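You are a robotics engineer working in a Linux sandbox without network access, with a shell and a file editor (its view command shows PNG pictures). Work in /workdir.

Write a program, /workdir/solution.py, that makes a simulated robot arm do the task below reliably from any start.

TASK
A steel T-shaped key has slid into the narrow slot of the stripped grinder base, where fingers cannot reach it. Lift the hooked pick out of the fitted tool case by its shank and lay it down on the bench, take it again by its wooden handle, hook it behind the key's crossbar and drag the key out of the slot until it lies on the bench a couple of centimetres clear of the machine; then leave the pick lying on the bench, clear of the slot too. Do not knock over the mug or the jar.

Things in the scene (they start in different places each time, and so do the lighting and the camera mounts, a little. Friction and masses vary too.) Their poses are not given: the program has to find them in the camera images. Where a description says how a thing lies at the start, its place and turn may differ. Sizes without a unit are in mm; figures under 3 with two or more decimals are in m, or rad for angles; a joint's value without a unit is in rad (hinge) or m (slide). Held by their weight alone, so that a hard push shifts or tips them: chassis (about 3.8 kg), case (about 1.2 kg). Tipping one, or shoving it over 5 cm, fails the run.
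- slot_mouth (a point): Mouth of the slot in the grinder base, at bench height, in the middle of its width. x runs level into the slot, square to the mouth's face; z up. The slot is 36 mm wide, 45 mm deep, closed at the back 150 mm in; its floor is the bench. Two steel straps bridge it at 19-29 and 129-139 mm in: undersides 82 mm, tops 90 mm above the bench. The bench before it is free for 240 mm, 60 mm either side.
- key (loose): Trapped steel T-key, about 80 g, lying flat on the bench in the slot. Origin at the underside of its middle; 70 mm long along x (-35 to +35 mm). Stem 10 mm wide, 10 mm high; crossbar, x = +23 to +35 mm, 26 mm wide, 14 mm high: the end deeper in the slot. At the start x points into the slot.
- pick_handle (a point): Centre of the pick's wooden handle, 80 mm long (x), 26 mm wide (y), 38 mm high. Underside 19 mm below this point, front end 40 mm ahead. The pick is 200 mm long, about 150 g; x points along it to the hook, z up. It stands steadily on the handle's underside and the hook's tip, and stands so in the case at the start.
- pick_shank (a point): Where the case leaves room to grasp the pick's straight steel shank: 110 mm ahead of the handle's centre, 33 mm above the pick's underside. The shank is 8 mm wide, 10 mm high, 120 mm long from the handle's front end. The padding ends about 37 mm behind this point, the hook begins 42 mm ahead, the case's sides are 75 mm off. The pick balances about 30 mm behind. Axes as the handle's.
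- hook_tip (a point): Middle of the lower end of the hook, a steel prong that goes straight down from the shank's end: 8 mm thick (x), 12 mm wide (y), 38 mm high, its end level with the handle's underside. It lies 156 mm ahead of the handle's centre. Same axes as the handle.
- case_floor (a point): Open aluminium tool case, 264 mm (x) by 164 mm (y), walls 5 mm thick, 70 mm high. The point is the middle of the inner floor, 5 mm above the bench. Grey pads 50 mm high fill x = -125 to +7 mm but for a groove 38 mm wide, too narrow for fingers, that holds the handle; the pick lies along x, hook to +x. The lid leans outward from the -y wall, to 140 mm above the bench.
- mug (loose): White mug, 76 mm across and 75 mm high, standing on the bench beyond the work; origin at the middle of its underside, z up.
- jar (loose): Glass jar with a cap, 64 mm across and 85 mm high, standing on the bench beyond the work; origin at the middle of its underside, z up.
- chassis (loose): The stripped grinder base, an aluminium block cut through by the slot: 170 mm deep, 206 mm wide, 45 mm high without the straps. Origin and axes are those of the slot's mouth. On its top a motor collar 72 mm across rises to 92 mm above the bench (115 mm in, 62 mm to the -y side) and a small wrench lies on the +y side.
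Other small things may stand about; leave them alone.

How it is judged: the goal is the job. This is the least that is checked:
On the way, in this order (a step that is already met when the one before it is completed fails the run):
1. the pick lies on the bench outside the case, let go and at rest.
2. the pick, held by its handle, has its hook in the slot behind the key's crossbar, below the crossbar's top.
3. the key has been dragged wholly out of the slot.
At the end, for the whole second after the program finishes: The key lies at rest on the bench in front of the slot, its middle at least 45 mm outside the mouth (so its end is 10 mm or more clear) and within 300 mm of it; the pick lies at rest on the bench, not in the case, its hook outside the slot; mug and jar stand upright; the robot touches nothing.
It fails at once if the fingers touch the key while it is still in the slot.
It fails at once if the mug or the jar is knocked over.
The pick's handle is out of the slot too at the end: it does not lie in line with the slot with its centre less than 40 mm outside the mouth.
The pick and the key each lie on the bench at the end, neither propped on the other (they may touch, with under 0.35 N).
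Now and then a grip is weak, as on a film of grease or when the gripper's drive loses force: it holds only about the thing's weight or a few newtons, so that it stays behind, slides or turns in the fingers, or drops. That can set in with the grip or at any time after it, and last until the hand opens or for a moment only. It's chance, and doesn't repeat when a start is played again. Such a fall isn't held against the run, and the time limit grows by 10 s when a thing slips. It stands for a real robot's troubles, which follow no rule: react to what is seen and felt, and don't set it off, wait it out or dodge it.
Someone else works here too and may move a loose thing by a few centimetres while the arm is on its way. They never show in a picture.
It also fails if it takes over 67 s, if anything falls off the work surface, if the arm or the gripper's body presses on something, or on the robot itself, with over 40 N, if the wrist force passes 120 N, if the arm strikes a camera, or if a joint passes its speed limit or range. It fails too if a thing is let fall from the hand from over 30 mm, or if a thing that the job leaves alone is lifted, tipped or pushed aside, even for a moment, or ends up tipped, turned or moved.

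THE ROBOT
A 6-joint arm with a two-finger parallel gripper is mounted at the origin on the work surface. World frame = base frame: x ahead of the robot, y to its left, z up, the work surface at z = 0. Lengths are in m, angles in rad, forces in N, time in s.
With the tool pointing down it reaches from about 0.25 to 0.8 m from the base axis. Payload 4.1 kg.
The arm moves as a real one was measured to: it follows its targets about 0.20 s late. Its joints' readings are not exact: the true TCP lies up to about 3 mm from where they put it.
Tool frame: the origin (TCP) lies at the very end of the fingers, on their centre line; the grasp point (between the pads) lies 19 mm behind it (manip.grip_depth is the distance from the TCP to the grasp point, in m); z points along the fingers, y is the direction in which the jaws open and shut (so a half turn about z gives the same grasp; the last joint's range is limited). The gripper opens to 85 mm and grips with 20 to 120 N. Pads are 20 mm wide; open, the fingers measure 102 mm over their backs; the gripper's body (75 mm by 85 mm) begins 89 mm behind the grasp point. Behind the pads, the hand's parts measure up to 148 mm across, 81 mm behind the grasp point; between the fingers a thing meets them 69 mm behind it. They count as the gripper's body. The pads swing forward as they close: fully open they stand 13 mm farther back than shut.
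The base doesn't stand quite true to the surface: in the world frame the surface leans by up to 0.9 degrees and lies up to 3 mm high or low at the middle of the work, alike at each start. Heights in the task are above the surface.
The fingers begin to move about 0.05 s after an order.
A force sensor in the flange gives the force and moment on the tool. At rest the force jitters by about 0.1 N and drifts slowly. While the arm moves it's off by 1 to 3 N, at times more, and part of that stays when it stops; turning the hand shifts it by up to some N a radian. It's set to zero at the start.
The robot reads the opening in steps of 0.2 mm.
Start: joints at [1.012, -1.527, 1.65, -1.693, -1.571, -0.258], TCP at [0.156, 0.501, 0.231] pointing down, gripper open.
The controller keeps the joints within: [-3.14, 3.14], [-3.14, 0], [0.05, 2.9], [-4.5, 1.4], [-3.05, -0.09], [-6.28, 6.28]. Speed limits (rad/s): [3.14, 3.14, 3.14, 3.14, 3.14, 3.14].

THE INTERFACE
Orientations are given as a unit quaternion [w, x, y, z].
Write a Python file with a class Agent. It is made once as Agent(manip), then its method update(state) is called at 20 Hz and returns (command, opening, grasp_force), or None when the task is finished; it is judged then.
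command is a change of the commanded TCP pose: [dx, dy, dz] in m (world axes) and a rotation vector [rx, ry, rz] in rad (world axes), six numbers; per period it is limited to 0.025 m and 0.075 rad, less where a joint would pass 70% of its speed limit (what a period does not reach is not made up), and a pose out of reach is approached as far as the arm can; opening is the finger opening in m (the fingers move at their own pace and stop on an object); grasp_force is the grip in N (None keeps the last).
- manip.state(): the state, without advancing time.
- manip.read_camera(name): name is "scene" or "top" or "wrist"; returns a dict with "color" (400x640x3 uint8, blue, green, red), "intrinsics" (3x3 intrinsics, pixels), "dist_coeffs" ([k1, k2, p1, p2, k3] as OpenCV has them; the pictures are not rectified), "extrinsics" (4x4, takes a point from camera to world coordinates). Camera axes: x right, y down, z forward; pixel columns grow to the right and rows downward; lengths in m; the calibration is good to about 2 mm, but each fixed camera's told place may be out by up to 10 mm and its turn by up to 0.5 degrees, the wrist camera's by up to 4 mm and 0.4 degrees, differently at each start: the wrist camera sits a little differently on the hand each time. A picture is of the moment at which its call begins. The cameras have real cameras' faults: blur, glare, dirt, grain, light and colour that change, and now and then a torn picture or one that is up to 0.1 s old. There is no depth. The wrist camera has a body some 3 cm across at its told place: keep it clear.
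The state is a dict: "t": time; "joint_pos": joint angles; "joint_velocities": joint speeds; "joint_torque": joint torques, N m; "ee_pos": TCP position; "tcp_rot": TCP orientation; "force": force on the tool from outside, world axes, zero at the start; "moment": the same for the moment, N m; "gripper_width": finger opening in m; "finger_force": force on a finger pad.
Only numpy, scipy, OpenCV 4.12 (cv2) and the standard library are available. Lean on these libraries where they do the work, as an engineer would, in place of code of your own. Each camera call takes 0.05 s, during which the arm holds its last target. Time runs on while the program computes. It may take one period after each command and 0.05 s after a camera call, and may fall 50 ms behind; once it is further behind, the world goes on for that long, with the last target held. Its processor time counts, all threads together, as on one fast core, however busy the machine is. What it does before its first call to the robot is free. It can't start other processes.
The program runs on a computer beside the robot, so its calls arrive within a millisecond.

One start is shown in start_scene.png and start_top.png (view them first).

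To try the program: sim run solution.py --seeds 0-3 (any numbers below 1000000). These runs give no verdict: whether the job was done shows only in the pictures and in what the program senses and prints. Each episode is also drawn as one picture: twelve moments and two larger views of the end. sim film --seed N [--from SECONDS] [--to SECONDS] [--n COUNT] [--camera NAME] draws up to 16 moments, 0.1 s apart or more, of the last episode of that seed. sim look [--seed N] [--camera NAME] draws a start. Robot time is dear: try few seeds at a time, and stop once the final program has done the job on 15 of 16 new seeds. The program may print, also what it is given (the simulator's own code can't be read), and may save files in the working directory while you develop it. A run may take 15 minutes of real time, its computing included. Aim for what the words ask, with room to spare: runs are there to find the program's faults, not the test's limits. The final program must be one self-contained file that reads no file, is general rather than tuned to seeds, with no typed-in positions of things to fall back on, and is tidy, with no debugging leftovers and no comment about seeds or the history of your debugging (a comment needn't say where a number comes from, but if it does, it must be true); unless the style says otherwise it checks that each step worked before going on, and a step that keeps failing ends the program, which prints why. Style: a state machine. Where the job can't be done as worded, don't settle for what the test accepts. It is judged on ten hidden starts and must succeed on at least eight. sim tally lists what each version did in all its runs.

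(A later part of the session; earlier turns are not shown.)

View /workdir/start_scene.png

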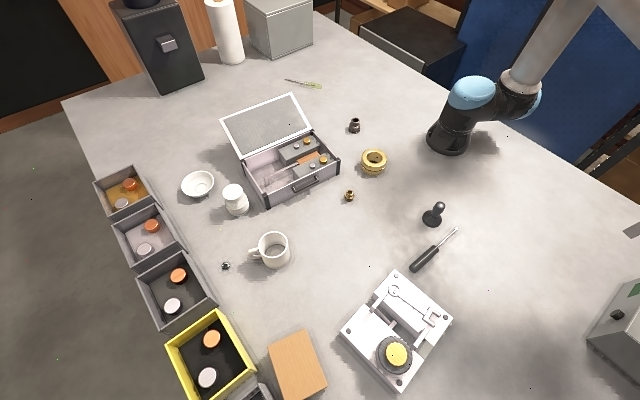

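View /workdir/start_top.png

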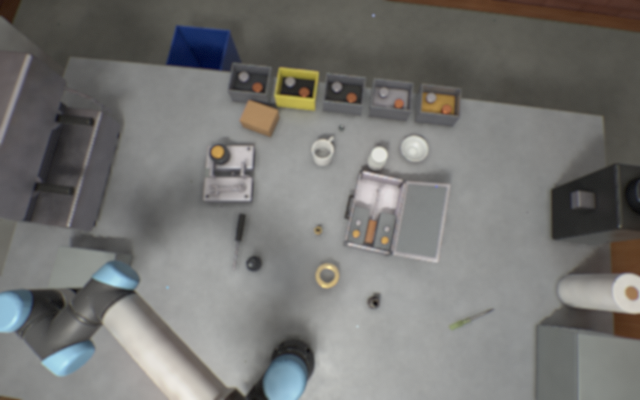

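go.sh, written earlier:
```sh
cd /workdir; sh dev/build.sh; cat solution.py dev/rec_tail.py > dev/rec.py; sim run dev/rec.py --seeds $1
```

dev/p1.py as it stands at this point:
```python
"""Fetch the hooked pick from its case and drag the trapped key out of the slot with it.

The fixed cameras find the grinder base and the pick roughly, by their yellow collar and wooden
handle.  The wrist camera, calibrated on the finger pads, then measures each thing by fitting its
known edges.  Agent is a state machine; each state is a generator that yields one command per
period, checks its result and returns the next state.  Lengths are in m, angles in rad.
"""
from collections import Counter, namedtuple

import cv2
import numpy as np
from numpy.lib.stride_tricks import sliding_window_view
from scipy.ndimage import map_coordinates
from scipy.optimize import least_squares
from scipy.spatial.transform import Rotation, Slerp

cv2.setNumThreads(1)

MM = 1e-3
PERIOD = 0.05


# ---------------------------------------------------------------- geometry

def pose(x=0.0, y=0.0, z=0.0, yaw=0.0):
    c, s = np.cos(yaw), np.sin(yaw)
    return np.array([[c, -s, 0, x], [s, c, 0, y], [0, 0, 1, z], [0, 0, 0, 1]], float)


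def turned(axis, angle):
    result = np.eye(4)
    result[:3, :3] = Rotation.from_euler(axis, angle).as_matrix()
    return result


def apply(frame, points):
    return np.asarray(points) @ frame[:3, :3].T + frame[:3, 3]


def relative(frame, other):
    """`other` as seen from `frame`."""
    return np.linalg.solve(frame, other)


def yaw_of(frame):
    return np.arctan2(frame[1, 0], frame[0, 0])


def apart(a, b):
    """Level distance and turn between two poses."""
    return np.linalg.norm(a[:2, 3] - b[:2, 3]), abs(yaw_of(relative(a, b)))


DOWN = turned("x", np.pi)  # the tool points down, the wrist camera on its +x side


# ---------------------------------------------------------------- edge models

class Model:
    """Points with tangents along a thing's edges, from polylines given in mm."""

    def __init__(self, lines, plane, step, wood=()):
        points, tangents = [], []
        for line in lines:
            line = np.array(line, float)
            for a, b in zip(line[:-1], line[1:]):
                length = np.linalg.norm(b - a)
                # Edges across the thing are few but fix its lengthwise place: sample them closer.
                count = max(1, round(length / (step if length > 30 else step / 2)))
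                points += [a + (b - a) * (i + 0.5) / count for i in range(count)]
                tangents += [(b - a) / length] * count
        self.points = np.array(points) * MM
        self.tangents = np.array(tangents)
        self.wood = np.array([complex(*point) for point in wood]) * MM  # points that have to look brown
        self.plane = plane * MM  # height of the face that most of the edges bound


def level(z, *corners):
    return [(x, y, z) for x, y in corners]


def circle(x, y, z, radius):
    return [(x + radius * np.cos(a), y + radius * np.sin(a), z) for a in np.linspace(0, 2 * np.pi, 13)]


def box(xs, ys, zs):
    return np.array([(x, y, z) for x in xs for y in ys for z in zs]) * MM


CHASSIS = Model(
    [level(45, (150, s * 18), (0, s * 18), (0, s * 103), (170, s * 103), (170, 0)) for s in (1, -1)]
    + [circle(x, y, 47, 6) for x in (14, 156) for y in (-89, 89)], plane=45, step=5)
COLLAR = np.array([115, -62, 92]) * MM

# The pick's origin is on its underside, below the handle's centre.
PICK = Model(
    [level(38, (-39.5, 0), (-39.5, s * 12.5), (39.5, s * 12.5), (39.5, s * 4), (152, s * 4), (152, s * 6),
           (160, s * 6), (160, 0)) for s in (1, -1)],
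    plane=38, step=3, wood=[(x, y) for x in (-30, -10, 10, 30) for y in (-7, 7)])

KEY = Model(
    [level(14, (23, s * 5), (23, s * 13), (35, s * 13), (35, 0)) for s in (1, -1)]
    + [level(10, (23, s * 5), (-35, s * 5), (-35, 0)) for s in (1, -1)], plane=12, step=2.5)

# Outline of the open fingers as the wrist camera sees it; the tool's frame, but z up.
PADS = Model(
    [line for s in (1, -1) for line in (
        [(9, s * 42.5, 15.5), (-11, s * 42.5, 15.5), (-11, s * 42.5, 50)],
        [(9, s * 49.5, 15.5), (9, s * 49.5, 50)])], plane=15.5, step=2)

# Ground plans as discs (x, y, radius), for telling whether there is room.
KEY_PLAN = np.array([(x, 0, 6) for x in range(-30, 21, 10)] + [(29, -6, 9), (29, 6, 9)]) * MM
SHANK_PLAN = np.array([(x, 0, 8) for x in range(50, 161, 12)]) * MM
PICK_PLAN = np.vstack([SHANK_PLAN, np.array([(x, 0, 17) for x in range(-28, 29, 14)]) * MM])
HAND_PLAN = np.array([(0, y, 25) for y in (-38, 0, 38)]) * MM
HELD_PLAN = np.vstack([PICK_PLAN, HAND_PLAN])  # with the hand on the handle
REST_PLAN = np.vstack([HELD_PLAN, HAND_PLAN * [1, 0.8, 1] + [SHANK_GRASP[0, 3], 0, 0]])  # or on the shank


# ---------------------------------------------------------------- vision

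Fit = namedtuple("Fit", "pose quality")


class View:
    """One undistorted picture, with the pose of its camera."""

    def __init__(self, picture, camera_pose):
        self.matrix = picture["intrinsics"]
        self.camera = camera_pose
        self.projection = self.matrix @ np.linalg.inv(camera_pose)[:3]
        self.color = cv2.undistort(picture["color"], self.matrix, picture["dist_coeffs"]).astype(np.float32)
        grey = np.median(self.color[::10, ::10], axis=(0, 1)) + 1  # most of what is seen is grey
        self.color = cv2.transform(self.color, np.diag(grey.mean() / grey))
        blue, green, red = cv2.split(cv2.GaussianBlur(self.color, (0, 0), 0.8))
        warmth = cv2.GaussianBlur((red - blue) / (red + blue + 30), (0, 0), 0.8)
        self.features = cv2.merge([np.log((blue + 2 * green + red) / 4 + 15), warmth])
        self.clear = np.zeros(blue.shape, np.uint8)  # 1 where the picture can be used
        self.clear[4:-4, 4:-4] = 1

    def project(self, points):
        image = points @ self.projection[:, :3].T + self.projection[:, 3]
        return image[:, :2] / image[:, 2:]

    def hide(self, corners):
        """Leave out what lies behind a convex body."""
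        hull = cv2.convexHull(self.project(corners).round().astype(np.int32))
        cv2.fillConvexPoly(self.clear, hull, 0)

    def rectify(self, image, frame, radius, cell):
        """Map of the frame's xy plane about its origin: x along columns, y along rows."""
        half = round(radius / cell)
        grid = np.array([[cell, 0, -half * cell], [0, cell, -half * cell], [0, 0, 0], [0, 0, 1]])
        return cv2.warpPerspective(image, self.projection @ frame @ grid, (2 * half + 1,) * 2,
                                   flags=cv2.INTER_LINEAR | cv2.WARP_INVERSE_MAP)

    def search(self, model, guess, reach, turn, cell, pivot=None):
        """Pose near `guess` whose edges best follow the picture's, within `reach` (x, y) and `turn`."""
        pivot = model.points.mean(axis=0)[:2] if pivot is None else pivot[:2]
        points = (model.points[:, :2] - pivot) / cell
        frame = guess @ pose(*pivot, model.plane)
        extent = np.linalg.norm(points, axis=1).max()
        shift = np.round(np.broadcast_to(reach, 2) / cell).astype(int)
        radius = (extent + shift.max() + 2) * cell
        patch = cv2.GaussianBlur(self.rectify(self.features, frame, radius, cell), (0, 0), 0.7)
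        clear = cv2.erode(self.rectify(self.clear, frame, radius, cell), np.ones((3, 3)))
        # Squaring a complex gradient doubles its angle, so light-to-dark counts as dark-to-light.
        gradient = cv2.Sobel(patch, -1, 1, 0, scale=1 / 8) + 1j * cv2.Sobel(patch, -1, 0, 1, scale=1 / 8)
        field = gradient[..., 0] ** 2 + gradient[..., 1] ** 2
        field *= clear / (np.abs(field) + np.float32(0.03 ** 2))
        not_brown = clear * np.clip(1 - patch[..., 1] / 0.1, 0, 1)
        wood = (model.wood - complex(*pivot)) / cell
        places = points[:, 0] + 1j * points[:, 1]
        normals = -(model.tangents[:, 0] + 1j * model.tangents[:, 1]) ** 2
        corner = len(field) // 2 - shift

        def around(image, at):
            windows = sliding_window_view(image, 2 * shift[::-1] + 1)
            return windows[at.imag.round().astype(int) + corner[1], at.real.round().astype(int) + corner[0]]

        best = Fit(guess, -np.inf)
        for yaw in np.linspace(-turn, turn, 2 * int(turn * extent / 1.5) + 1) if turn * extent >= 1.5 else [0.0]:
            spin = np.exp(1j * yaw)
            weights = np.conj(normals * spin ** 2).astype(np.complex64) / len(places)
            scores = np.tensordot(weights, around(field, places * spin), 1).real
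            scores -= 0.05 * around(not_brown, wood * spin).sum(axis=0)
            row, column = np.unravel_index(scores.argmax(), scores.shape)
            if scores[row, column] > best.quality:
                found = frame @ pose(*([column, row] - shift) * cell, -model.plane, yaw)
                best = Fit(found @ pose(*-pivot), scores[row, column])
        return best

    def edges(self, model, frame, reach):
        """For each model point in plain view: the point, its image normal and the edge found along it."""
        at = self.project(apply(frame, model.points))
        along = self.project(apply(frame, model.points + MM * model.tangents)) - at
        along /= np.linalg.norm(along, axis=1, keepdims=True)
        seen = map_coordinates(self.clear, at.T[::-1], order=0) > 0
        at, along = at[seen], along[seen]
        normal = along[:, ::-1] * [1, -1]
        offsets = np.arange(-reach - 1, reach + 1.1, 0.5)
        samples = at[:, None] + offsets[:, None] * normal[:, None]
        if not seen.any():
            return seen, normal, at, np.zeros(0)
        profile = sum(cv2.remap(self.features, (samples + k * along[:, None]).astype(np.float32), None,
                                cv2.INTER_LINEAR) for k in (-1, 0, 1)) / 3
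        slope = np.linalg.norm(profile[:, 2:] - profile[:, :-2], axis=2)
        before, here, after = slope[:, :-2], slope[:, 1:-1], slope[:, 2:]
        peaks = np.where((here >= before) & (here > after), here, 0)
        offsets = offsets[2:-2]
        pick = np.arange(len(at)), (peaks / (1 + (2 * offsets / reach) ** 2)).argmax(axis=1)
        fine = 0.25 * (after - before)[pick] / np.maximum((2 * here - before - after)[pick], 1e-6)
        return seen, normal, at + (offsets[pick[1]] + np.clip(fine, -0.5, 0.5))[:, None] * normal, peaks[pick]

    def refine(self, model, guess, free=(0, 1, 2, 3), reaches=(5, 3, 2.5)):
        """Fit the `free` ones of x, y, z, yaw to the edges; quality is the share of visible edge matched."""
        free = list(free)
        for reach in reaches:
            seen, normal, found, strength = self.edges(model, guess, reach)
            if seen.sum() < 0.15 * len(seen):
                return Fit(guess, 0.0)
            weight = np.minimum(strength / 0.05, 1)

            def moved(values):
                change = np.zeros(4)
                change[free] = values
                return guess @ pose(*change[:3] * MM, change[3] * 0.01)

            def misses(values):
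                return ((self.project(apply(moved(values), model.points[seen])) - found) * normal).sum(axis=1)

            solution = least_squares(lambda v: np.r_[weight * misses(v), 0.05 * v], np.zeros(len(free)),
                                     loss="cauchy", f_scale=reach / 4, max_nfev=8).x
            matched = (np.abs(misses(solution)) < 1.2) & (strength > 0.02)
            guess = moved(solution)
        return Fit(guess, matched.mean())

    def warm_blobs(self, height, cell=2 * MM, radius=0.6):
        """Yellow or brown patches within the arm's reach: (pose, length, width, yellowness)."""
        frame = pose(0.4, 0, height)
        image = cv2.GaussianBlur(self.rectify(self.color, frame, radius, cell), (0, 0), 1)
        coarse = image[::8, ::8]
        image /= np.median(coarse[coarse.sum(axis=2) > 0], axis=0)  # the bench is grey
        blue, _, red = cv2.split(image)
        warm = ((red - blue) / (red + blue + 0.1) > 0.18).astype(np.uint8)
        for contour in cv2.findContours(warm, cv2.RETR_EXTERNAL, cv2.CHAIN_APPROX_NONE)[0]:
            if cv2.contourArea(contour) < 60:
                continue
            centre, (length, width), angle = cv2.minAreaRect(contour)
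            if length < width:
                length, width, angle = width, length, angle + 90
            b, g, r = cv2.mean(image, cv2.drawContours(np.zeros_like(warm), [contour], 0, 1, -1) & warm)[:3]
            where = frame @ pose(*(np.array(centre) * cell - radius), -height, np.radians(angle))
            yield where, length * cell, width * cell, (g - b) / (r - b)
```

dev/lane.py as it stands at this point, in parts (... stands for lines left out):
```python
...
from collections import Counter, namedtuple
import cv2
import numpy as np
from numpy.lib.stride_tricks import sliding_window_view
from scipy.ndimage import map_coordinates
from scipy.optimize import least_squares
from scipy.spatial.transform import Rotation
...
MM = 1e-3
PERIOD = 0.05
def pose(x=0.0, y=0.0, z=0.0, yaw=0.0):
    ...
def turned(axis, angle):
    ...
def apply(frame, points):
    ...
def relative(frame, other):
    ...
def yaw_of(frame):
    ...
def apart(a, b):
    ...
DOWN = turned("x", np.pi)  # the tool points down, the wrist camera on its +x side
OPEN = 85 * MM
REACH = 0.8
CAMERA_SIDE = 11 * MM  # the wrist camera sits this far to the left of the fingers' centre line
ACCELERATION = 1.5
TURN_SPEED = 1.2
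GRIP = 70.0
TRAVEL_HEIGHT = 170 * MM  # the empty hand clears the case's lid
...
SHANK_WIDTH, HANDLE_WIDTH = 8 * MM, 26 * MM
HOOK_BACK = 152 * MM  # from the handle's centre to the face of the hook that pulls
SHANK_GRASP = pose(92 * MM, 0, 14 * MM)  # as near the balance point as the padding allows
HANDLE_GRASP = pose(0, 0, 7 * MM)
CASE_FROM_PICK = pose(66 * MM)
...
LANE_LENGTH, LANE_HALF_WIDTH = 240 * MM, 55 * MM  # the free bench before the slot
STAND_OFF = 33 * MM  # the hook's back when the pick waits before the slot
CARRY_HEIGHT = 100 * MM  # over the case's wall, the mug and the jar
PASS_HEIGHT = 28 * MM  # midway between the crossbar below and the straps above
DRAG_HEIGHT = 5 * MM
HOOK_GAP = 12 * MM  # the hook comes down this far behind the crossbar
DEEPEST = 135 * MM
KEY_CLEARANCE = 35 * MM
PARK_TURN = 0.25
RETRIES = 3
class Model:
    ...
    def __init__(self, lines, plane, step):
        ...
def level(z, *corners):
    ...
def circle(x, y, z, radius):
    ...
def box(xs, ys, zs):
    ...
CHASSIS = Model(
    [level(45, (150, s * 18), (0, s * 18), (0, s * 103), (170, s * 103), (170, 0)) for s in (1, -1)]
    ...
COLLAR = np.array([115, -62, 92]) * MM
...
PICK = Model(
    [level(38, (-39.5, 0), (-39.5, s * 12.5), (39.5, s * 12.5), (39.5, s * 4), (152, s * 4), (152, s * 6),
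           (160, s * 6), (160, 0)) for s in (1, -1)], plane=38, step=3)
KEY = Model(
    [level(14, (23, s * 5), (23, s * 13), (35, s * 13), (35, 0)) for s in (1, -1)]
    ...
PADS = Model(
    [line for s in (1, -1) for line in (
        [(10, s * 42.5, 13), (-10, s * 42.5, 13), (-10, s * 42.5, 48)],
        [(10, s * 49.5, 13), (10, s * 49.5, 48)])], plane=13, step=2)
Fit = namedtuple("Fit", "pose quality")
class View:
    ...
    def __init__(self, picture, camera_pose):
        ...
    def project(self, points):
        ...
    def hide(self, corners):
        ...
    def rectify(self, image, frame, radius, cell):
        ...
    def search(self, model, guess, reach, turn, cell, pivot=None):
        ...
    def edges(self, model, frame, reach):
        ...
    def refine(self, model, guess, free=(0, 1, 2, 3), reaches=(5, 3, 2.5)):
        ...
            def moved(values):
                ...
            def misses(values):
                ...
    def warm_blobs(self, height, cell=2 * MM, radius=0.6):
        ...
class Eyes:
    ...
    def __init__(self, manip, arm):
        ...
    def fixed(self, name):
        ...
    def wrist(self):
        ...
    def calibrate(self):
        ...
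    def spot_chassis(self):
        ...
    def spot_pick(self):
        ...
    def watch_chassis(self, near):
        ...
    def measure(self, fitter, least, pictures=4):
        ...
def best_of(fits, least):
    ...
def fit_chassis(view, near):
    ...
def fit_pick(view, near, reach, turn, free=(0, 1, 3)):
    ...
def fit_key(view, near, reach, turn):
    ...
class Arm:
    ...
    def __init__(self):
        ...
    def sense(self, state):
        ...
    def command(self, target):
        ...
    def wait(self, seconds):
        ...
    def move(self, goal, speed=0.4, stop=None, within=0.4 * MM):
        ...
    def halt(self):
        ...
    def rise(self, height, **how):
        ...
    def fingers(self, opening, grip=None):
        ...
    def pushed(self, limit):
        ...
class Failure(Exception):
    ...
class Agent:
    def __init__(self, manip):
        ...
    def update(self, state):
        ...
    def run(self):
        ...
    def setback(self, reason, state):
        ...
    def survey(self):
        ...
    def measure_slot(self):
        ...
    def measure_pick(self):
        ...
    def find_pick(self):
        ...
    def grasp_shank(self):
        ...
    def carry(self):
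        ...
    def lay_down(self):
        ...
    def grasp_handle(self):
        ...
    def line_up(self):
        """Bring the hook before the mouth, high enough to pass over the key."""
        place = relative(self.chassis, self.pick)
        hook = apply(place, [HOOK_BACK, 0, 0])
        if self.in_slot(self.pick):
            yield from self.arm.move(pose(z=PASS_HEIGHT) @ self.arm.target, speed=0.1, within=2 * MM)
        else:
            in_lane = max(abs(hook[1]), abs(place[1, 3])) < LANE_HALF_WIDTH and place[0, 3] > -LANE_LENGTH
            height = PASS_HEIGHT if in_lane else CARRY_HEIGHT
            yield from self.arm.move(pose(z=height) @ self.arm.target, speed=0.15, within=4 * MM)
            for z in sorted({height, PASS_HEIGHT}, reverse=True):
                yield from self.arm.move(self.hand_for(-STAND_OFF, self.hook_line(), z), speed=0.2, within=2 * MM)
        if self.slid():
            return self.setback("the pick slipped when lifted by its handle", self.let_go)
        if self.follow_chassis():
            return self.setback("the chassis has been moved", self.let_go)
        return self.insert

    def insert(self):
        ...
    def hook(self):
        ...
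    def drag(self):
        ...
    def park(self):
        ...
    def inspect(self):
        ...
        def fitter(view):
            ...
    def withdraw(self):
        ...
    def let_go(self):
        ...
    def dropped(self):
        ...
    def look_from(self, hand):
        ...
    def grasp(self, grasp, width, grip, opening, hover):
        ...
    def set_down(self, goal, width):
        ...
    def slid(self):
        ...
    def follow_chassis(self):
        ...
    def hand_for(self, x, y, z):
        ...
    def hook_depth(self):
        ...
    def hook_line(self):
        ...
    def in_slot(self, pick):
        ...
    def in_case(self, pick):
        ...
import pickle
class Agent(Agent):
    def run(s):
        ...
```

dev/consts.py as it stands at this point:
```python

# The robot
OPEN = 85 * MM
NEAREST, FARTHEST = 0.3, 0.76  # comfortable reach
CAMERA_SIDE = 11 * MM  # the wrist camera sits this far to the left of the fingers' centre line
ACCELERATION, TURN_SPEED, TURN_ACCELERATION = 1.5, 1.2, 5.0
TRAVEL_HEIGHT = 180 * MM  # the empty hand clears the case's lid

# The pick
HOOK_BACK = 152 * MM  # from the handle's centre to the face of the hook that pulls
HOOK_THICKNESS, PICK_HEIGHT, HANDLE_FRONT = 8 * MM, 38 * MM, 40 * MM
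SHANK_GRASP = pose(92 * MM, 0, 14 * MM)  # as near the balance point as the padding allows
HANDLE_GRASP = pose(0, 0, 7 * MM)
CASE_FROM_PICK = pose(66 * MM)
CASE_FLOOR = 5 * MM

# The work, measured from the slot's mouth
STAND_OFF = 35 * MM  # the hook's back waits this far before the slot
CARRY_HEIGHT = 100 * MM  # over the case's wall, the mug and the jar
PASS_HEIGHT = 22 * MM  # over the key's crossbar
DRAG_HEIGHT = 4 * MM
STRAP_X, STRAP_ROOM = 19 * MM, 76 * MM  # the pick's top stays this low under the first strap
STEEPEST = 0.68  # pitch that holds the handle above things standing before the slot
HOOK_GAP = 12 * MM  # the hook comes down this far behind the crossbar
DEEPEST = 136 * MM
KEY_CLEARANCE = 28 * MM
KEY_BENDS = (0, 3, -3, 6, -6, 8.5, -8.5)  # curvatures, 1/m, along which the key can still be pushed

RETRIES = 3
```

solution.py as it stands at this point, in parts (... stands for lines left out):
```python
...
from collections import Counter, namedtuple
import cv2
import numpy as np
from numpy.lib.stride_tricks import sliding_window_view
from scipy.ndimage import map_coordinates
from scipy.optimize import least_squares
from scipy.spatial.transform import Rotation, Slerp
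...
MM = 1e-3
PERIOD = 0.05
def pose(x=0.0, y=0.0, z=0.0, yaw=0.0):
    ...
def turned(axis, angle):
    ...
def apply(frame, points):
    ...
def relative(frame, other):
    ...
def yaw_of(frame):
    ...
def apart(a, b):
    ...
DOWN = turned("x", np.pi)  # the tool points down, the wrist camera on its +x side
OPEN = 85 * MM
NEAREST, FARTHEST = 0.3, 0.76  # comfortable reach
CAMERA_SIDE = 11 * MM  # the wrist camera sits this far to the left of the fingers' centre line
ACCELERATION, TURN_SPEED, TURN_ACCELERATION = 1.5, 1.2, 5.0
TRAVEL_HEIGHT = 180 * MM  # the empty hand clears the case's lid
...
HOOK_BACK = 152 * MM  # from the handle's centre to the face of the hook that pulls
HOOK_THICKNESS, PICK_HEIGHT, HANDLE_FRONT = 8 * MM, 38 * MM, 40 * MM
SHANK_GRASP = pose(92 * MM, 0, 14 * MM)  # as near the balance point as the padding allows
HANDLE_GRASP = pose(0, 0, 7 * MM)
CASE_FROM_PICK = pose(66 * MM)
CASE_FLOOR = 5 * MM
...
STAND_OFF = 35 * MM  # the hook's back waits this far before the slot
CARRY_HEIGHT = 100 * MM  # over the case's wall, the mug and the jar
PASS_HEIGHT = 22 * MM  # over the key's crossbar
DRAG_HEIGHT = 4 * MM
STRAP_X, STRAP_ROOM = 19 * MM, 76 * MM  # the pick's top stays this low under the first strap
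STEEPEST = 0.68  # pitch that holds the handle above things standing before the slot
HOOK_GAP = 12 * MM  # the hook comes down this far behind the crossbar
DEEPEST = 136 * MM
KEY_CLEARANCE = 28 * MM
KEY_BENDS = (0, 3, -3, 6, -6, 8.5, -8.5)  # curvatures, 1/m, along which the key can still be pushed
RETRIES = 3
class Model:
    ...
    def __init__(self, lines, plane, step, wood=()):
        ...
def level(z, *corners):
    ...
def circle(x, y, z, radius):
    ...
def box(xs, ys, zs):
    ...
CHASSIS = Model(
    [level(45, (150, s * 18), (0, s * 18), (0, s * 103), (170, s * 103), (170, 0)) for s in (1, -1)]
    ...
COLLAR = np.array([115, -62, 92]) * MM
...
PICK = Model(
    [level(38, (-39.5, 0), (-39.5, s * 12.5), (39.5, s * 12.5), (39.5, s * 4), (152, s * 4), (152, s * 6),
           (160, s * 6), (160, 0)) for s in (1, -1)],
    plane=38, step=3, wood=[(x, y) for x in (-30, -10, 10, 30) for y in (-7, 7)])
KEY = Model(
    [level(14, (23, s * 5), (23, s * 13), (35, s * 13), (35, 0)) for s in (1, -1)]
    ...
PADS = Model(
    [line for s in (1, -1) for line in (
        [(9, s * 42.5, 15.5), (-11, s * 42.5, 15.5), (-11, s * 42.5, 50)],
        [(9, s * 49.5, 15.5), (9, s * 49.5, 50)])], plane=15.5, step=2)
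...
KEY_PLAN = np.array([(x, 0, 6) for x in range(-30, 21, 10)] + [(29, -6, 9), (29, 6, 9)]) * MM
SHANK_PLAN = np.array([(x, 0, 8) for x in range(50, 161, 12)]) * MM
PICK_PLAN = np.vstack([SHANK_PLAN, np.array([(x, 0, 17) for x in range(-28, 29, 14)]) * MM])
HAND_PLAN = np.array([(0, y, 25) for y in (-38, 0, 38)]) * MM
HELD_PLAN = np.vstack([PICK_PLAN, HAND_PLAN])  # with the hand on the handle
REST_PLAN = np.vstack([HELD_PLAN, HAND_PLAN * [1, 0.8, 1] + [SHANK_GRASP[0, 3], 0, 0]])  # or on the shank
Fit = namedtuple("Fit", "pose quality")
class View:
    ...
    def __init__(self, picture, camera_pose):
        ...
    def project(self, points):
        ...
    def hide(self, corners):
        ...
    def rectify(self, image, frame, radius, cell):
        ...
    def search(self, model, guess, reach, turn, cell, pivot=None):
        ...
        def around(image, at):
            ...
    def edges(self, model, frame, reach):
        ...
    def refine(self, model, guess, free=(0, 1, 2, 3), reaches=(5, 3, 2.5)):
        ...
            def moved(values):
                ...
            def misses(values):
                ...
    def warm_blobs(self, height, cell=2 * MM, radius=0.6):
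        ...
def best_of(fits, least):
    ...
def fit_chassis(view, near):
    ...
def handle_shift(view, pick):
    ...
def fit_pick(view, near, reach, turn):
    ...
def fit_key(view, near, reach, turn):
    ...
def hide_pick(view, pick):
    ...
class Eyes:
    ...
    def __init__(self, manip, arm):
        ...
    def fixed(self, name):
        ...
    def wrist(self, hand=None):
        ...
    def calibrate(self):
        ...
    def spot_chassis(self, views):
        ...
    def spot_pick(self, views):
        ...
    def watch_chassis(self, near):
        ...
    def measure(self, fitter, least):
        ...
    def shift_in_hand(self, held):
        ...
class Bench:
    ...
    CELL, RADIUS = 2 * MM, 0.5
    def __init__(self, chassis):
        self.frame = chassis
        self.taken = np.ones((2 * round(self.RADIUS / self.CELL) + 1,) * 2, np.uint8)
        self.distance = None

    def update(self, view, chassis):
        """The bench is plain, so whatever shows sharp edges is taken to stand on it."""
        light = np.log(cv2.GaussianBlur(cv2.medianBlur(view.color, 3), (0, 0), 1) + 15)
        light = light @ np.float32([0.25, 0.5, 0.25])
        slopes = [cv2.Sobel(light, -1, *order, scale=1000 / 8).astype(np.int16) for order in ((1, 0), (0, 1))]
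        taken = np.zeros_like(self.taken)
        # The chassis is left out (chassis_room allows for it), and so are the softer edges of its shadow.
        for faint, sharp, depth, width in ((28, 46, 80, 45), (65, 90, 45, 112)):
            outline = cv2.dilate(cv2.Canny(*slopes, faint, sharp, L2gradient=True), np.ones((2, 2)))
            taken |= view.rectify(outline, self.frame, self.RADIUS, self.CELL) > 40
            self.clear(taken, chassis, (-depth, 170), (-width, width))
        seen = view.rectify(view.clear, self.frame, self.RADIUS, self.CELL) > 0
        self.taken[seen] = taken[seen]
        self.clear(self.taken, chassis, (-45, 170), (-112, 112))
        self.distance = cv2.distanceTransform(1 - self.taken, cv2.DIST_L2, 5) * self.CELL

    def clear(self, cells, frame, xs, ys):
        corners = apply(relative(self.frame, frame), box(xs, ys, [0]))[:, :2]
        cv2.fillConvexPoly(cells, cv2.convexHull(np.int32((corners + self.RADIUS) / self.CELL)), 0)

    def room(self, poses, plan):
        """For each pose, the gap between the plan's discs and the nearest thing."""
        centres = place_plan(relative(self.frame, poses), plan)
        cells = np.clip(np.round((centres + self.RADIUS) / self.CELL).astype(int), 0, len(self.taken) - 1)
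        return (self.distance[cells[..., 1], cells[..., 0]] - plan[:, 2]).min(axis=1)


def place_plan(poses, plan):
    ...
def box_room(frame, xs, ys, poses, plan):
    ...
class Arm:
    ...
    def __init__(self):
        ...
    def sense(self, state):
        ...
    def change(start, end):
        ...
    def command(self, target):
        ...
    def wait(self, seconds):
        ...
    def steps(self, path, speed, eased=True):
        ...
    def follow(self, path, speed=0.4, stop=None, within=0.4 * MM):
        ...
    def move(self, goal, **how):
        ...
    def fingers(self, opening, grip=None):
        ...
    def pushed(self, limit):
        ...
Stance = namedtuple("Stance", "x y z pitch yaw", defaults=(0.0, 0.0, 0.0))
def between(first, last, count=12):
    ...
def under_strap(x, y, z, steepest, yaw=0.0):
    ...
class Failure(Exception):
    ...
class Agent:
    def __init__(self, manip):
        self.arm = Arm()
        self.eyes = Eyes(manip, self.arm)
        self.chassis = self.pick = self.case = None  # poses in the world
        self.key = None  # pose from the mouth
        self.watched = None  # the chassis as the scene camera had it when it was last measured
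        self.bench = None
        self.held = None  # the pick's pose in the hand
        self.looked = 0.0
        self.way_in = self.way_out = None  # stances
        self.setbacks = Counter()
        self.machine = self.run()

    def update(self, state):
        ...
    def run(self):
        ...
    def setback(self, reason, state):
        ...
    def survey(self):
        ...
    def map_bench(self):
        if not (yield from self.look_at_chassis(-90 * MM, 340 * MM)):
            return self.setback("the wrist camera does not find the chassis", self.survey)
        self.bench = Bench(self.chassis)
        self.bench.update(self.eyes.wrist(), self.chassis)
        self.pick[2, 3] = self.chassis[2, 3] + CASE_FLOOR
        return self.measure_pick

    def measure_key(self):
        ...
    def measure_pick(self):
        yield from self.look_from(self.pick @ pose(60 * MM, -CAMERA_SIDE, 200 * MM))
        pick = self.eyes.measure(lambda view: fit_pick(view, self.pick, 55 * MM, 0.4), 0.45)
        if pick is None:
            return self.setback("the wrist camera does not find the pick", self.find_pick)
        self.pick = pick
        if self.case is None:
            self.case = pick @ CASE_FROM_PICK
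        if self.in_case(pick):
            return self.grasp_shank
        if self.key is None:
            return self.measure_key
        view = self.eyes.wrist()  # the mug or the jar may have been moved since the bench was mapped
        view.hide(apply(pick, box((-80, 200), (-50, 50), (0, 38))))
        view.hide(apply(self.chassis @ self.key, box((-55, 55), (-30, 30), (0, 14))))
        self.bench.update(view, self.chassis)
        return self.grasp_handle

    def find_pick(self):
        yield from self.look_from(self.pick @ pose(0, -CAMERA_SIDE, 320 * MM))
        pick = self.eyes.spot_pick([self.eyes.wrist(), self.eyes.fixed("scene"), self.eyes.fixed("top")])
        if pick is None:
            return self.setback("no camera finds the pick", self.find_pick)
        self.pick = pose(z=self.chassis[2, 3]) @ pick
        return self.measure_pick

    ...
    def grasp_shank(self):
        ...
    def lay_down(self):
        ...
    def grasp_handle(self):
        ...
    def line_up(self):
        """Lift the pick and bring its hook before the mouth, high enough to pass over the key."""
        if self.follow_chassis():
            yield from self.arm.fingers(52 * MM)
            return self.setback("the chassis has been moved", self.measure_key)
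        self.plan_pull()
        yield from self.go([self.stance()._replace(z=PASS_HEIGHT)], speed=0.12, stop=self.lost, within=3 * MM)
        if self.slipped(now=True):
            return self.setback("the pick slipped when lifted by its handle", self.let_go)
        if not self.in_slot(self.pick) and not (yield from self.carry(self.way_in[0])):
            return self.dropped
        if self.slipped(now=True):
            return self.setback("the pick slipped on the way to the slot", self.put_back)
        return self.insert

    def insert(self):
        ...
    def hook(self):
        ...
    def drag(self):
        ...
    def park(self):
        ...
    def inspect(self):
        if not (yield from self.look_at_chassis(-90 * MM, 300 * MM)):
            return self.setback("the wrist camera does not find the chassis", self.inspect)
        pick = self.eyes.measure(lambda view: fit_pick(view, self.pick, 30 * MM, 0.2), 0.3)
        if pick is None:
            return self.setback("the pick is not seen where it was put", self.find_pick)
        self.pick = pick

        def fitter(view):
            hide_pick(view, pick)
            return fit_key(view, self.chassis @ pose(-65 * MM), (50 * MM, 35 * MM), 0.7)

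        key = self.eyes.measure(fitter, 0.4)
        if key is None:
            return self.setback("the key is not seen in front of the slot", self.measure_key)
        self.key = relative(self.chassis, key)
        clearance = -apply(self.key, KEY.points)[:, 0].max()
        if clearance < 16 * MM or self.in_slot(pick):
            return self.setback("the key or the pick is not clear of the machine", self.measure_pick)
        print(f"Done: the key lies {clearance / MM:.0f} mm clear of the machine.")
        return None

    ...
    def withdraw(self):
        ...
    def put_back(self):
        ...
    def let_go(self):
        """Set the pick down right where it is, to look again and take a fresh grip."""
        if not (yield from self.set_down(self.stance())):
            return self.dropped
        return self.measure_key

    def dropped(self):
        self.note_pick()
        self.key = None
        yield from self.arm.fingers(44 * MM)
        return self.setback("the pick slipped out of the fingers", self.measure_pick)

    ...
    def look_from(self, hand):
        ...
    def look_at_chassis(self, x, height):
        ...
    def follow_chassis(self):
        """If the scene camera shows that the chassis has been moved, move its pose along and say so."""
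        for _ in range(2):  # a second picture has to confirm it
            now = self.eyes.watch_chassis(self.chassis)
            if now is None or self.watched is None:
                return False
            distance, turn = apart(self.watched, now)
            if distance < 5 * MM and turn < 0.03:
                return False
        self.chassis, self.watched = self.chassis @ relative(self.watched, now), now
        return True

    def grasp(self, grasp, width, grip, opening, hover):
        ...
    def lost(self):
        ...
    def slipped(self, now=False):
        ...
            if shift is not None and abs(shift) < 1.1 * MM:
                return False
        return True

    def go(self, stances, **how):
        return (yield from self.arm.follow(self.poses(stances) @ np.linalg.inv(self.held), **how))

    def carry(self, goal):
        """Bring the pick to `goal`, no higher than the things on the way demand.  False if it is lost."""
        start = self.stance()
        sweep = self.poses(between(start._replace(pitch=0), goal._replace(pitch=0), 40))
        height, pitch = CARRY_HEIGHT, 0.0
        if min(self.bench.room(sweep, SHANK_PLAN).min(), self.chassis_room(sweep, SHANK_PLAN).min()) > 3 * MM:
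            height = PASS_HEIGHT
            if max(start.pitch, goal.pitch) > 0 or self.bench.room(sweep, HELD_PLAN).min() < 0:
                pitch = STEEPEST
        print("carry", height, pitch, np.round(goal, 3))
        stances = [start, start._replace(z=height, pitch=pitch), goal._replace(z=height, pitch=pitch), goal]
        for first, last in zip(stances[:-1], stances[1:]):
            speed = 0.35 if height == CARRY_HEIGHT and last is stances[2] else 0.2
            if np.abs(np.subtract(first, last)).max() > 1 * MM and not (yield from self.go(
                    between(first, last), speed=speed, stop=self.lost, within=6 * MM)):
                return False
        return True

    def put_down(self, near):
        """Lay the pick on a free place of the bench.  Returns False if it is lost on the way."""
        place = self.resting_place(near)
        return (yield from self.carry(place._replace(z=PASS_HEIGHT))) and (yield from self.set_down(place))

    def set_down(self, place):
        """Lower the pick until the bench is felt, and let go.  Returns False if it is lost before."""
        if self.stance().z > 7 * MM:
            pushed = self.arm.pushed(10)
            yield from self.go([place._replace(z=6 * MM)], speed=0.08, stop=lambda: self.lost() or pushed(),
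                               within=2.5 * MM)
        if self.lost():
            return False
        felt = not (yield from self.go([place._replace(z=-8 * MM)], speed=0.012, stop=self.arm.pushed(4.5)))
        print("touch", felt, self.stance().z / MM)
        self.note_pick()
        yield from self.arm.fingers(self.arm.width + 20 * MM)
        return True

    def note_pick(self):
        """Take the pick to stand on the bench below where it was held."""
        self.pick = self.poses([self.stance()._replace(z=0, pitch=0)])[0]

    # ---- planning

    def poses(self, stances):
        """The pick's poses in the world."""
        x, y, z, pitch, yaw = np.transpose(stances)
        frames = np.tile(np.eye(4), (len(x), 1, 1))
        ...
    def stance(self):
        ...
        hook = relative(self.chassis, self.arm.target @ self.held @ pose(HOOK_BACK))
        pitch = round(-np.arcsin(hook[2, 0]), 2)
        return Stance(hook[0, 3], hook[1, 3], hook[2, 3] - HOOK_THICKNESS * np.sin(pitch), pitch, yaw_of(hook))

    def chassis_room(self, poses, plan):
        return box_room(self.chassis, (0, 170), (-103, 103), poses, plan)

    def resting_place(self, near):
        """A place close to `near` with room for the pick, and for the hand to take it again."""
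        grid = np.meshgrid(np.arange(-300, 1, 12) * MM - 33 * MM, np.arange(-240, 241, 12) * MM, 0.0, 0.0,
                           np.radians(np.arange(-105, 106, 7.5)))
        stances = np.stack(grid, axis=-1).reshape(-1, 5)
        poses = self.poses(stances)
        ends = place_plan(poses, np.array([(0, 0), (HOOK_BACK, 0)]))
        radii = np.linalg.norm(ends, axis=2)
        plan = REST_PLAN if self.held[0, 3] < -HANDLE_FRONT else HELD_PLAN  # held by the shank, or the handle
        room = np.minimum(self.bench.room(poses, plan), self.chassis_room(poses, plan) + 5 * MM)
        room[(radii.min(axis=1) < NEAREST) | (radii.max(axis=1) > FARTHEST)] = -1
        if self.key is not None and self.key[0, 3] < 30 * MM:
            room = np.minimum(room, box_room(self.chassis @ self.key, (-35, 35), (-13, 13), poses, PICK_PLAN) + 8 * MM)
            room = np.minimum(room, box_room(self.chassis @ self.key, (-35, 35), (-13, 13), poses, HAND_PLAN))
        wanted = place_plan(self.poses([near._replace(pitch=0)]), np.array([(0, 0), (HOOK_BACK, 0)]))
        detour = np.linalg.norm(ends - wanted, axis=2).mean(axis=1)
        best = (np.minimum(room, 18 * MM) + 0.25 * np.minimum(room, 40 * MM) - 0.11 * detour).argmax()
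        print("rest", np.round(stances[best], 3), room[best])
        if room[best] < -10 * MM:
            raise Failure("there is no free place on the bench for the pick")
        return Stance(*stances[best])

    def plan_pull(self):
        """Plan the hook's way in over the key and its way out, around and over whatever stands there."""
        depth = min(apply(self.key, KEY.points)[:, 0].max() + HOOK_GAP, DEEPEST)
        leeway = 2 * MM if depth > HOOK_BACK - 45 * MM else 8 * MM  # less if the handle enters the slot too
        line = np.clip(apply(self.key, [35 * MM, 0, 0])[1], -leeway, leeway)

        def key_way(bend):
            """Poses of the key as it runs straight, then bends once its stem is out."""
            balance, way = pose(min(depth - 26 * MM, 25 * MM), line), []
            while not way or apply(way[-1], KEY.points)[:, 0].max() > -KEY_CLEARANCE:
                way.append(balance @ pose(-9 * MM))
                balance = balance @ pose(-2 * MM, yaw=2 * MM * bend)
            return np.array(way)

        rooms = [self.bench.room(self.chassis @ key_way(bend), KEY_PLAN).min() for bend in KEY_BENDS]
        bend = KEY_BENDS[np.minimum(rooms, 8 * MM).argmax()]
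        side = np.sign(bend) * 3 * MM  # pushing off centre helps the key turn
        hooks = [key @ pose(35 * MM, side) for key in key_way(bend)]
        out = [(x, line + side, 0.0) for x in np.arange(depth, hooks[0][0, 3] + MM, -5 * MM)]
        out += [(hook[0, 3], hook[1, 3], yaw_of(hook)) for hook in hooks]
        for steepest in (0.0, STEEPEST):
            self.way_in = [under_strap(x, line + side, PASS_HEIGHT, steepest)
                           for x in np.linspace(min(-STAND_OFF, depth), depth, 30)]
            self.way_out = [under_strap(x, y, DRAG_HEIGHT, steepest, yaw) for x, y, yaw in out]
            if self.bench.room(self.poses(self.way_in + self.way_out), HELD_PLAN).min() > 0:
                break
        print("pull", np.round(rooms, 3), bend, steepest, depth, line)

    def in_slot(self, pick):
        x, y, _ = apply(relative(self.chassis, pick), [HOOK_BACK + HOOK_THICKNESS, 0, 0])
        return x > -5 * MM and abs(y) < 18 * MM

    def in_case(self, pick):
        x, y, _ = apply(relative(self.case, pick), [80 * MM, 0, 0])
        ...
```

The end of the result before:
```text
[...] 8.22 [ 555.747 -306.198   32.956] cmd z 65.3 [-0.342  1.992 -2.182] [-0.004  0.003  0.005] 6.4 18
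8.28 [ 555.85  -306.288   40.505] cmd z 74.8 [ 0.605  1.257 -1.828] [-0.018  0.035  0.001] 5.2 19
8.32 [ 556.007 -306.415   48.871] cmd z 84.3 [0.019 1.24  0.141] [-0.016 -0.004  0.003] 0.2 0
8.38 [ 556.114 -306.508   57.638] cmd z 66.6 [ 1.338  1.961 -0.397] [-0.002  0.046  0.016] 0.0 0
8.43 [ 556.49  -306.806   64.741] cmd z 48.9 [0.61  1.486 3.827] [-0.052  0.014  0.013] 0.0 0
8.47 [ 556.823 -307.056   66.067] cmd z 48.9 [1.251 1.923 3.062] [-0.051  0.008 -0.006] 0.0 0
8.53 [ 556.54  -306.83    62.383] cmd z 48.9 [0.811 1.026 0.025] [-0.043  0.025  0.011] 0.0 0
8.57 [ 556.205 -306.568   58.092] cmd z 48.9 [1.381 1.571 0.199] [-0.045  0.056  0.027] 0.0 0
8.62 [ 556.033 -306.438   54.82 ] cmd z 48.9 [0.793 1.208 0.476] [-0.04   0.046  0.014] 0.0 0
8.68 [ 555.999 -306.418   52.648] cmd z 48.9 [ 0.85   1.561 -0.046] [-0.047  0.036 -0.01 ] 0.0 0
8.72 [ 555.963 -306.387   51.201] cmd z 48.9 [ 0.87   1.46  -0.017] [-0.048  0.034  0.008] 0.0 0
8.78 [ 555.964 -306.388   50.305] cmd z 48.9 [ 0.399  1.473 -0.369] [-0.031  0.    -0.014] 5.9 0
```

```bash
cd /workdir; python3 - <<'E'
def edit(fn,pairs):
    s=open(fn).read()
    for a,b in pairs:
        assert a in s, a
        s=s.replace(a,b)
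    open(fn,'w').write(s)
edit('dev/p1.py',[
("""SHANK_PLAN = np.array([(x, 0, 8) for x in range(50, 161, 12)]) * MM
PICK_PLAN = np.vstack([SHANK_PLAN, np.array([(x, 0, 17) for x in range(-28, 29, 14)]) * MM])
""","""PICK_PLAN = np.array([(x, 0, 17) for x in range(-28, 29, 14)] + [(x, 0, 8) for x in range(50, 161, 12)]) * MM
HOOK_PLAN = PICK_PLAN[-4:]  # all that is low when the pick is held steeply
""")])
s=open('dev/p2.py').read()
a=s.index("    def carry(self, goal)"); b=s.index("    def note_pick")
s=s[:a]+'''    def carry(self, goal):
        """Bring the pick to `goal`, no higher than the things on the way demand.  False if stopped short."""
        start = self.stance()
        height, pitch = self.crossing(start, goal)
        print("carry", height, pitch, np.round(goal, 3))
        up, over = start._replace(z=height, pitch=pitch), goal._replace(z=height, pitch=pitch)
        for first, last, speed in ((start, up, 0.25), (up, over, 0.4 if height == CARRY_HEIGHT else 0.2),
                                   (over, goal, 0.15)):
            if np.allclose(first, last, atol=1 * MM):
                continue
            pushed = self.arm.pushed(12 if last is goal else 25)
            if not (yield from self.go(between(first, last), speed=speed, within=6 * MM,
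                                       stop=lambda: self.lost() or pushed())):
                return False
        return True

    def put_down(self, near):
        """Lay the pick on a free place of the bench.  Returns False if it is lost on the way."""
        while not self.lost():
            place = self.resting_place(near)
            if (yield from self.carry(place._replace(z=PASS_HEIGHT))) and (yield from self.set_down(place)):
                return True
            if not self.lost():
                self.setback("something stands where the pick was to be laid", None)
                self.bench.block(self.poses([place]), PICK_PLAN)
        return False

    def set_down(self, place):
        """Lower the pick until the bench is felt, and let go.  Returns False if it does not get there."""
        if self.stance().z > 8 * MM:
            pushed = self.arm.pushed(12)  # more than it takes to right a pick that has turned in the fingers
            yield from self.go([place._replace(z=7 * MM)], speed=0.06, within=2.5 * MM,
                               stop=lambda: self.lost() or pushed())
        if self.lost() or self.stance().z > 20 * MM:
            return False
        felt = not (yield from self.go([place._replace(z=-8 * MM)], speed=0.012, stop=self.arm.pushed(4.5)))
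        print("touch", felt, self.stance().z / MM)
        self.note_pick()
        yield from self.arm.fingers(self.arm.width + 20 * MM)
        return True

'''+s[b:]
open('dev/p2.py','w').write(s)
edit('dev/p2.py',[
("""        self.distance = cv2.distanceTransform(1 - self.taken, cv2.DIST_L2, 5) * self.CELL

""","""
    def block(self, poses, plan):
        cells = self.cells(poses, plan)
        self.taken[cells[..., 1], cells[..., 0]] = 1

"""),
("        self.distance = None\n",""),
("""        centres = place_plan(relative(self.frame, poses), plan)
        cells = np.clip(np.round((centres + self.RADIUS) / self.CELL).astype(int), 0, len(self.taken) - 1)
        return (self.distance[cells[..., 1], cells[..., 0]] - plan[:, 2]).min(axis=1)
""","""        distance = cv2.distanceTransform(1 - self.taken, cv2.DIST_L2, 5) * self.CELL
        cells = self.cells(poses, plan)
        return (distance[cells[..., 1], cells[..., 0]] - plan[:, 2]).min(axis=1)

    def cells(self, poses, plan):
        centres = place_plan(relative(self.frame, poses), plan)
        return np.clip(np.round((centres + self.RADIUS) / self.CELL).astype(int), 0, len(self.taken) - 1)
"""),
("""    def resting_place(self, near):""","""    def crossing(self, start, goal):
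        \"\"\"Height and pitch for carrying the pick: low if there is room, since it may slip.\"\"\"
        sweep = self.poses(between(start._replace(pitch=0), goal._replace(pitch=0), 40))
        room = lambda plan: min(self.bench.room(sweep, plan).min(), self.chassis_room(sweep, plan).min())
        if self.in_case(sweep[0]) or room(HOOK_PLAN) < 5 * MM:
            return CARRY_HEIGHT, 0.0
        return PASS_HEIGHT, 0.0 if start.pitch == goal.pitch == 0 and room(HELD_PLAN) > 0 else STEEPEST

    def resting_place(self, near):"""),
("""        if not self.in_slot(self.pick) and not (yield from self.carry(self.way_in[0])):
            return self.dropped
        if self.slipped(now=True):
            return self.setback("the pick slipped on the way to the slot", self.put_back)
""","""        if self.in_slot(self.pick):
            return self.insert
        if not (yield from self.carry(self.way_in[0])) or self.slipped(now=True):
            return self.setback("the pick slipped or was stopped on the way to the slot", self.put_back)
        if self.follow_chassis():
            return self.setback("the chassis has been moved", self.put_back)
"""),
("""        if not (yield from self.set_down(self.stance())):
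            return self.dropped
        return self.measure_key
""","""        if not (yield from self.set_down(self.stance())):
            return self.dropped if self.lost() else self.withdraw
        return self.measure_key
"""),
("""        self.pick[2, 3] = self.chassis[2, 3] + CASE_FLOOR
""",""),
("""        yield from self.look_from(self.pick @ pose(60 * MM""","""        self.pick[2, 3] = self.chassis[2, 3] + (CASE_FLOOR if self.case is None or self.in_case(self.pick) else 0)
        yield from self.look_from(self.pick @ pose(60 * MM"""),
("""        self.pick = pose(z=self.chassis[2, 3]) @ pick
""","""        self.pick = pick
"""),
("""        view = self.eyes.wrist()  # the mug""","""        if self.key_clearance() > LEAST_CLEARANCE and not self.in_slot(pick):
            return self.inspect
        view = self.eyes.wrist()  # the mug"""),
("""        clearance = -apply(self.key, KEY.points)[:, 0].max()
        if clearance < 16 * MM or self.in_slot(pick):""","""        if self.key_clearance() <= LEAST_CLEARANCE or self.in_slot(pick):"""),
("{clearance / MM:.0f}","{self.key_clearance() / MM:.0f}"),
("depth = min(apply(self.key, KEY.points)[:, 0].max() + HOOK_GAP, DEEPEST)","depth = min(HOOK_GAP - self.key_clearance(), DEEPEST)"),
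("""    def in_slot(self, pick):""","""    def key_clearance(self):
        \"\"\"How far the whole key lies before the mouth; negative while it is in the slot.\"\"\"
        return -apply(self.key, KEY.points)[:, 0].max()

    def in_slot(self, pick):"""),
("""        self.key = None
        yield from self.arm.fingers(44""","""        if self.key is not None and self.key_clearance() < LEAST_CLEARANCE:
            self.key = None  # it may have been dragged part of the way
        yield from self.arm.fingers(44"""),
("self.chassis @ pose(-65 * MM), (50 * MM, 35 * MM), 0.7)","self.chassis @ pose(-65 * MM), 55 * MM, 1.0)"),
("""            distance, turn = apart(self.watched, now)
""","""            distance, turn = apart(self.watched, now)
            print("watch %.1f %.3f" % (distance / MM, turn))
"""),
])
edit('dev/consts.py',[("KEY_CLEARANCE = 28 * MM","KEY_CLEARANCE, LEAST_CLEARANCE = 28 * MM, 18 * MM")])
E
sh dev/go.sh 20-23 | grep -v '  m \[' | cut -c1-170
```

```text
seed 20: ran (72.77 s, 0.57 s of it while the program computed)
  peaks (forces smoothed over 0.04 s; joint_speed as a share of its limit): {'wrist_N': 46.33, 'joint_speed': 0.45}; upsets: ['mug was moved 26 mm at 10.3 s']
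  printed:
      0.0 s  survey
      0.1 s  map_bench
      2.8 s  measure_pick
      5.1 s  grasp_shank
      7.9 s  lay_down
    watch 0.1 0.000
    rest [-0.033 -0.012  0.     0.     0.   ] 0.019000003486871718
    carry 0.1 0.0 [-0.033 -0.012  0.022  0.     0.   ]
    touch True 1.4602143984210496
     13.2 s  measure_key
     14.9 s  measure_pick
     16.3 s  grasp_handle
     19.4 s  line_up
    watch 0.0 0.000
    pull [0.056 0.072 0.036 0.085 0.024 0.089 0.022] 0 0.68 0.09671264933167324 0.0004731413350090748
    carry 0.022 0.68 [-0.035  0.     0.022  0.68   0.   ]
    shift -0.0026000000000000814
    shift -0.0026000000000000814
    shift -0.0026000000000000814
     21.4 s  setback: the pick slipped or was stopped on the way to the slot
     21.4 s  put_back
    rest [-0.045  0.012  0.     0.     0.524] 0.03680384757729338
    carry 0.022 0.68 [-0.045  0.012  0.022  0.     0.524]
    touch True 0.12990890343534503
     25.6 s  measure_key
     27.7 s  measure_pick
     29.3 s  grasp_handle
     32.3 s  line_up
    watch 0.1 0.000
    pull [0.054 0.07  0.036 0.085 0.024 0.089 0.022] 0 0.68 0.09685436193898665 0.0005128752153621219
    carry 0.022 0.68 [-0.035  0.001  0.022  0.68   0.   ]
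    shift -0.0026000000000000814
    shift -0.0026000000000000814
    shift -0.0026000000000000814
     35.0 s  setback: the pick slipped or was stopped on the way to the slot
     35.0 s  put_back
    rest [-0.045  0.012  0.     0.     0.524] 0.036803847577293325
    carry 0.022 0.68 [-0.045  0.012  0.022  0.     0.524]
    touch True 0.5408796928886845
     39.2 s  measure_key
     41.3 s  measure_pick
     42.9 s  grasp_handle
     45.9 s  line_up
    watch 0.1 0.000
    pull [0.054 0.07  0.036 0.084 0.022 0.088 0.022] 0 0.68 0.09669031086806225 0.0005401959348871603
    shift 0.003599999999999895
    shift 0.003599999999999895
    shift 0.003599999999999895
     46.6 s  setback: the pick slipped when lifted by its handle
     46.6 s  let_go
    touch True 12.762775310744543
     48.3 s  measure_key
     50.4 s  measure_pick
     52.0 s  grasp_handle
     55.0 s  line_up
    watch 0.1 0.000
    pull [0.057 0.073 0.038 0.086 0.024 0.089 0.021] 0 0.68 0.09682122851515532 0.0005503531946683322
    carry 0.022 0.68 [-0.035  0.001  0.022  0.68   0.   ]
    shift -0.0026000000000000814
    shift -0.0026000000000000814
    shift -0.0026000000000000814
     57.7 s  setback: the pick slipped or was stopped on the way to the slot
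     57.7 s  put_back
    rest [-0.045  0.012  0.     0.     0.524] 0.03680384757729338
    carry 0.022 0.68 [-0.045  0.012  0.022  0.     0.524]
    touch True 0.5289223825572641
     62.0 s  measure_key
     64.1 s  measure_pick
    rec 297592 shift [0.2 -0.4 1.1 | 0.0] 0.8981481481481481 key [49.1 -1.4 0.0 | 3.2]
     65.6 s  grasp_handle
     68.7 s  line_up
    watch 0.1 0.000
    pull [0.054 0.07  0.036 0.085 0.024 0.089 0.022] 0 0.68 0.09675939528041491 0.0005272424147287097
    carry 0.022 0.68 [-0.035  0.001  0.022  0.68   0.   ]
    shift -0.0026000000000000814
    shift -0.0026000000000000814
    shift -0.0026000000000000814
     71.3 s  setback: the pick slipped or was stopped on the way to the slot
    Giving up: the pick slipped or was stopped on the way to the slot, 4 times.
    rec 297592 shift [0.2 -0.4 1.1 | 0.0] 0.8981481481481481 key [49.1 -1.4 0.0 | 3.2]
seed 21: ran (2.43 s, 0.13 s of it while the program computed)
  peaks (forces smoothed over 0.04 s; joint_speed as a share of its limit): {'wrist_N': 0.03, 'joint_speed': 0.0}
  printed:
      0.0 s  survey
      0.1 s  setback: the fixed cameras do not find both the chassis and the pick
      0.1 s  survey
      0.5 s  setback: the fixed cameras do not find both the chassis and the pick
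      0.5 s  survey
      0.7 s  setback: the fixed cameras do not find both the chassis and the pick
      0.7 s  survey
      1.0 s  setback: the fixed cameras do not find both the chassis and the pick
    Giving up: the fixed cameras do not find both the chassis and the pick, 4 times.
    rec 324488 shift [1.6 -0.2 1.1 | 0.0] 0.7685185185185185 key None
seed 22: ran (49.5 s, 0.6 s of it while the program computed)
  peaks (forces smoothed over 0.04 s; joint_speed as a share of its limit): {'wrist_N': 17.5, 'joint_speed': 0.54}
  printed:
      0.0 s  survey
      0.1 s  map_bench
      3.0 s  measure_pick
      5.3 s  grasp_shank
      8.0 s  lay_down
    watch 0.1 0.001
    rest [-0.045 -0.048  0.     0.    -1.178] 0.013787598341703414
    carry 0.1 0.0 [-0.045 -0.048  0.022  0.    -1.178]
    touch True 1.451919720814571
     12.9 s  measure_key
     15.4 s  measure_pick
     17.4 s  grasp_handle
     20.5 s  line_up
    watch 0.1 0.001
    pull [0.046 0.029 0.058 0.022 0.076 0.008 0.072] 0 0.68 0.09756291903124654 0.0032399965320402805
    shift 0.00439999999999989
    shift 0.004599999999999896
    shift 0.004599999999999896
     21.2 s  setback: the pick slipped when lifted by its handle
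     21.2 s  let_go
    touch False -8.0
     23.7 s  measure_key
     26.2 s  measure_pick
     28.3 s  grasp_handle
     31.3 s  line_up
    watch 0.1 0.001
    pull [0.046 0.029 0.062 0.022 0.079 0.008 0.072] 0 0.68 0.09757440735511148 0.0033400940589230835
    carry 0.022 0.68 [-0.035  0.003  0.022  0.68   0.   ]
    watch 0.1 0.000
     34.5 s  insert
     36.6 s  hook
    floor -0.29145770005662264
     38.5 s  drag
     40.4 s  park
    rest [-0.069 -0.06   0.     0.    -0.785] 0.01465436236608152
    carry 0.022 0.68 [-0.069 -0.06   0.022  0.    -0.785]
    touch True -0.25929023765605097
     45.5 s  inspect
    Done: the key lies 30 mm clear of the machine.
    rec 290582 shift [-1.4 -0.6 -1.3 | 0.0] 0.8518518518518519 key [-64.9 2.8 0.0 | 0.8]
seed 23: ran (36.05 s, 0.65 s of it while the program computed)
  peaks (forces smoothed over 0.04 s; joint_speed as a share of its limit): {'wrist_N': 15.41, 'joint_speed': 0.32}; upsets: ['mug was moved 27 mm at 9.4 s']
  printed:
      0.0 s  survey
      0.1 s  map_bench
      2.4 s  measure_pick
      4.7 s  grasp_shank
      7.6 s  lay_down
    watch 0.0 0.000
    rest [-0.045 -0.024  0.     0.     0.131] 0.03605133083175713
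    carry 0.1 0.0 [-0.045 -0.024  0.022  0.     0.131]
    touch True 1.7140832964185442
     13.0 s  measure_key
     14.9 s  measure_pick
     16.4 s  grasp_handle
     19.4 s  line_up
    watch 0.0 0.000
    pull [0.058 0.075 0.039 0.086 0.026 0.087 0.02 ] 0 0.68 0.09996542673860218 0.0007186652832127654
    carry 0.022 0.68 [-0.035  0.001  0.022  0.68   0.   ]
    watch 0.1 0.000
     21.8 s  insert
     24.0 s  hook
    floor -0.7592194745412706
     26.0 s  drag
     27.9 s  park
    rest [-0.045 -0.048  0.     0.     0.   ] 0.03571866528321274
    carry 0.022 0.68 [-0.045 -0.048  0.022  0.     0.   ]
    touch True 0.48810170583568613
     32.3 s  inspect
    Done: the key lies 31 mm clear of the machine.
    rec 304485 shift [-0.8 -0.5 3.2 | 0.0] 0.7870370370370371 key [-65.9 1.4 0.0 | -0.5]
seed 20 drawn, picture: /workdir/pics/film_49_20.png
seed 21 drawn, picture: /workdir/pics/film_49_21.png
seed 22 drawn, picture: /workdir/pics/film_49_22.png
seed 23 drawn, picture: /workdir/pics/film_49_23.png
4 run
```

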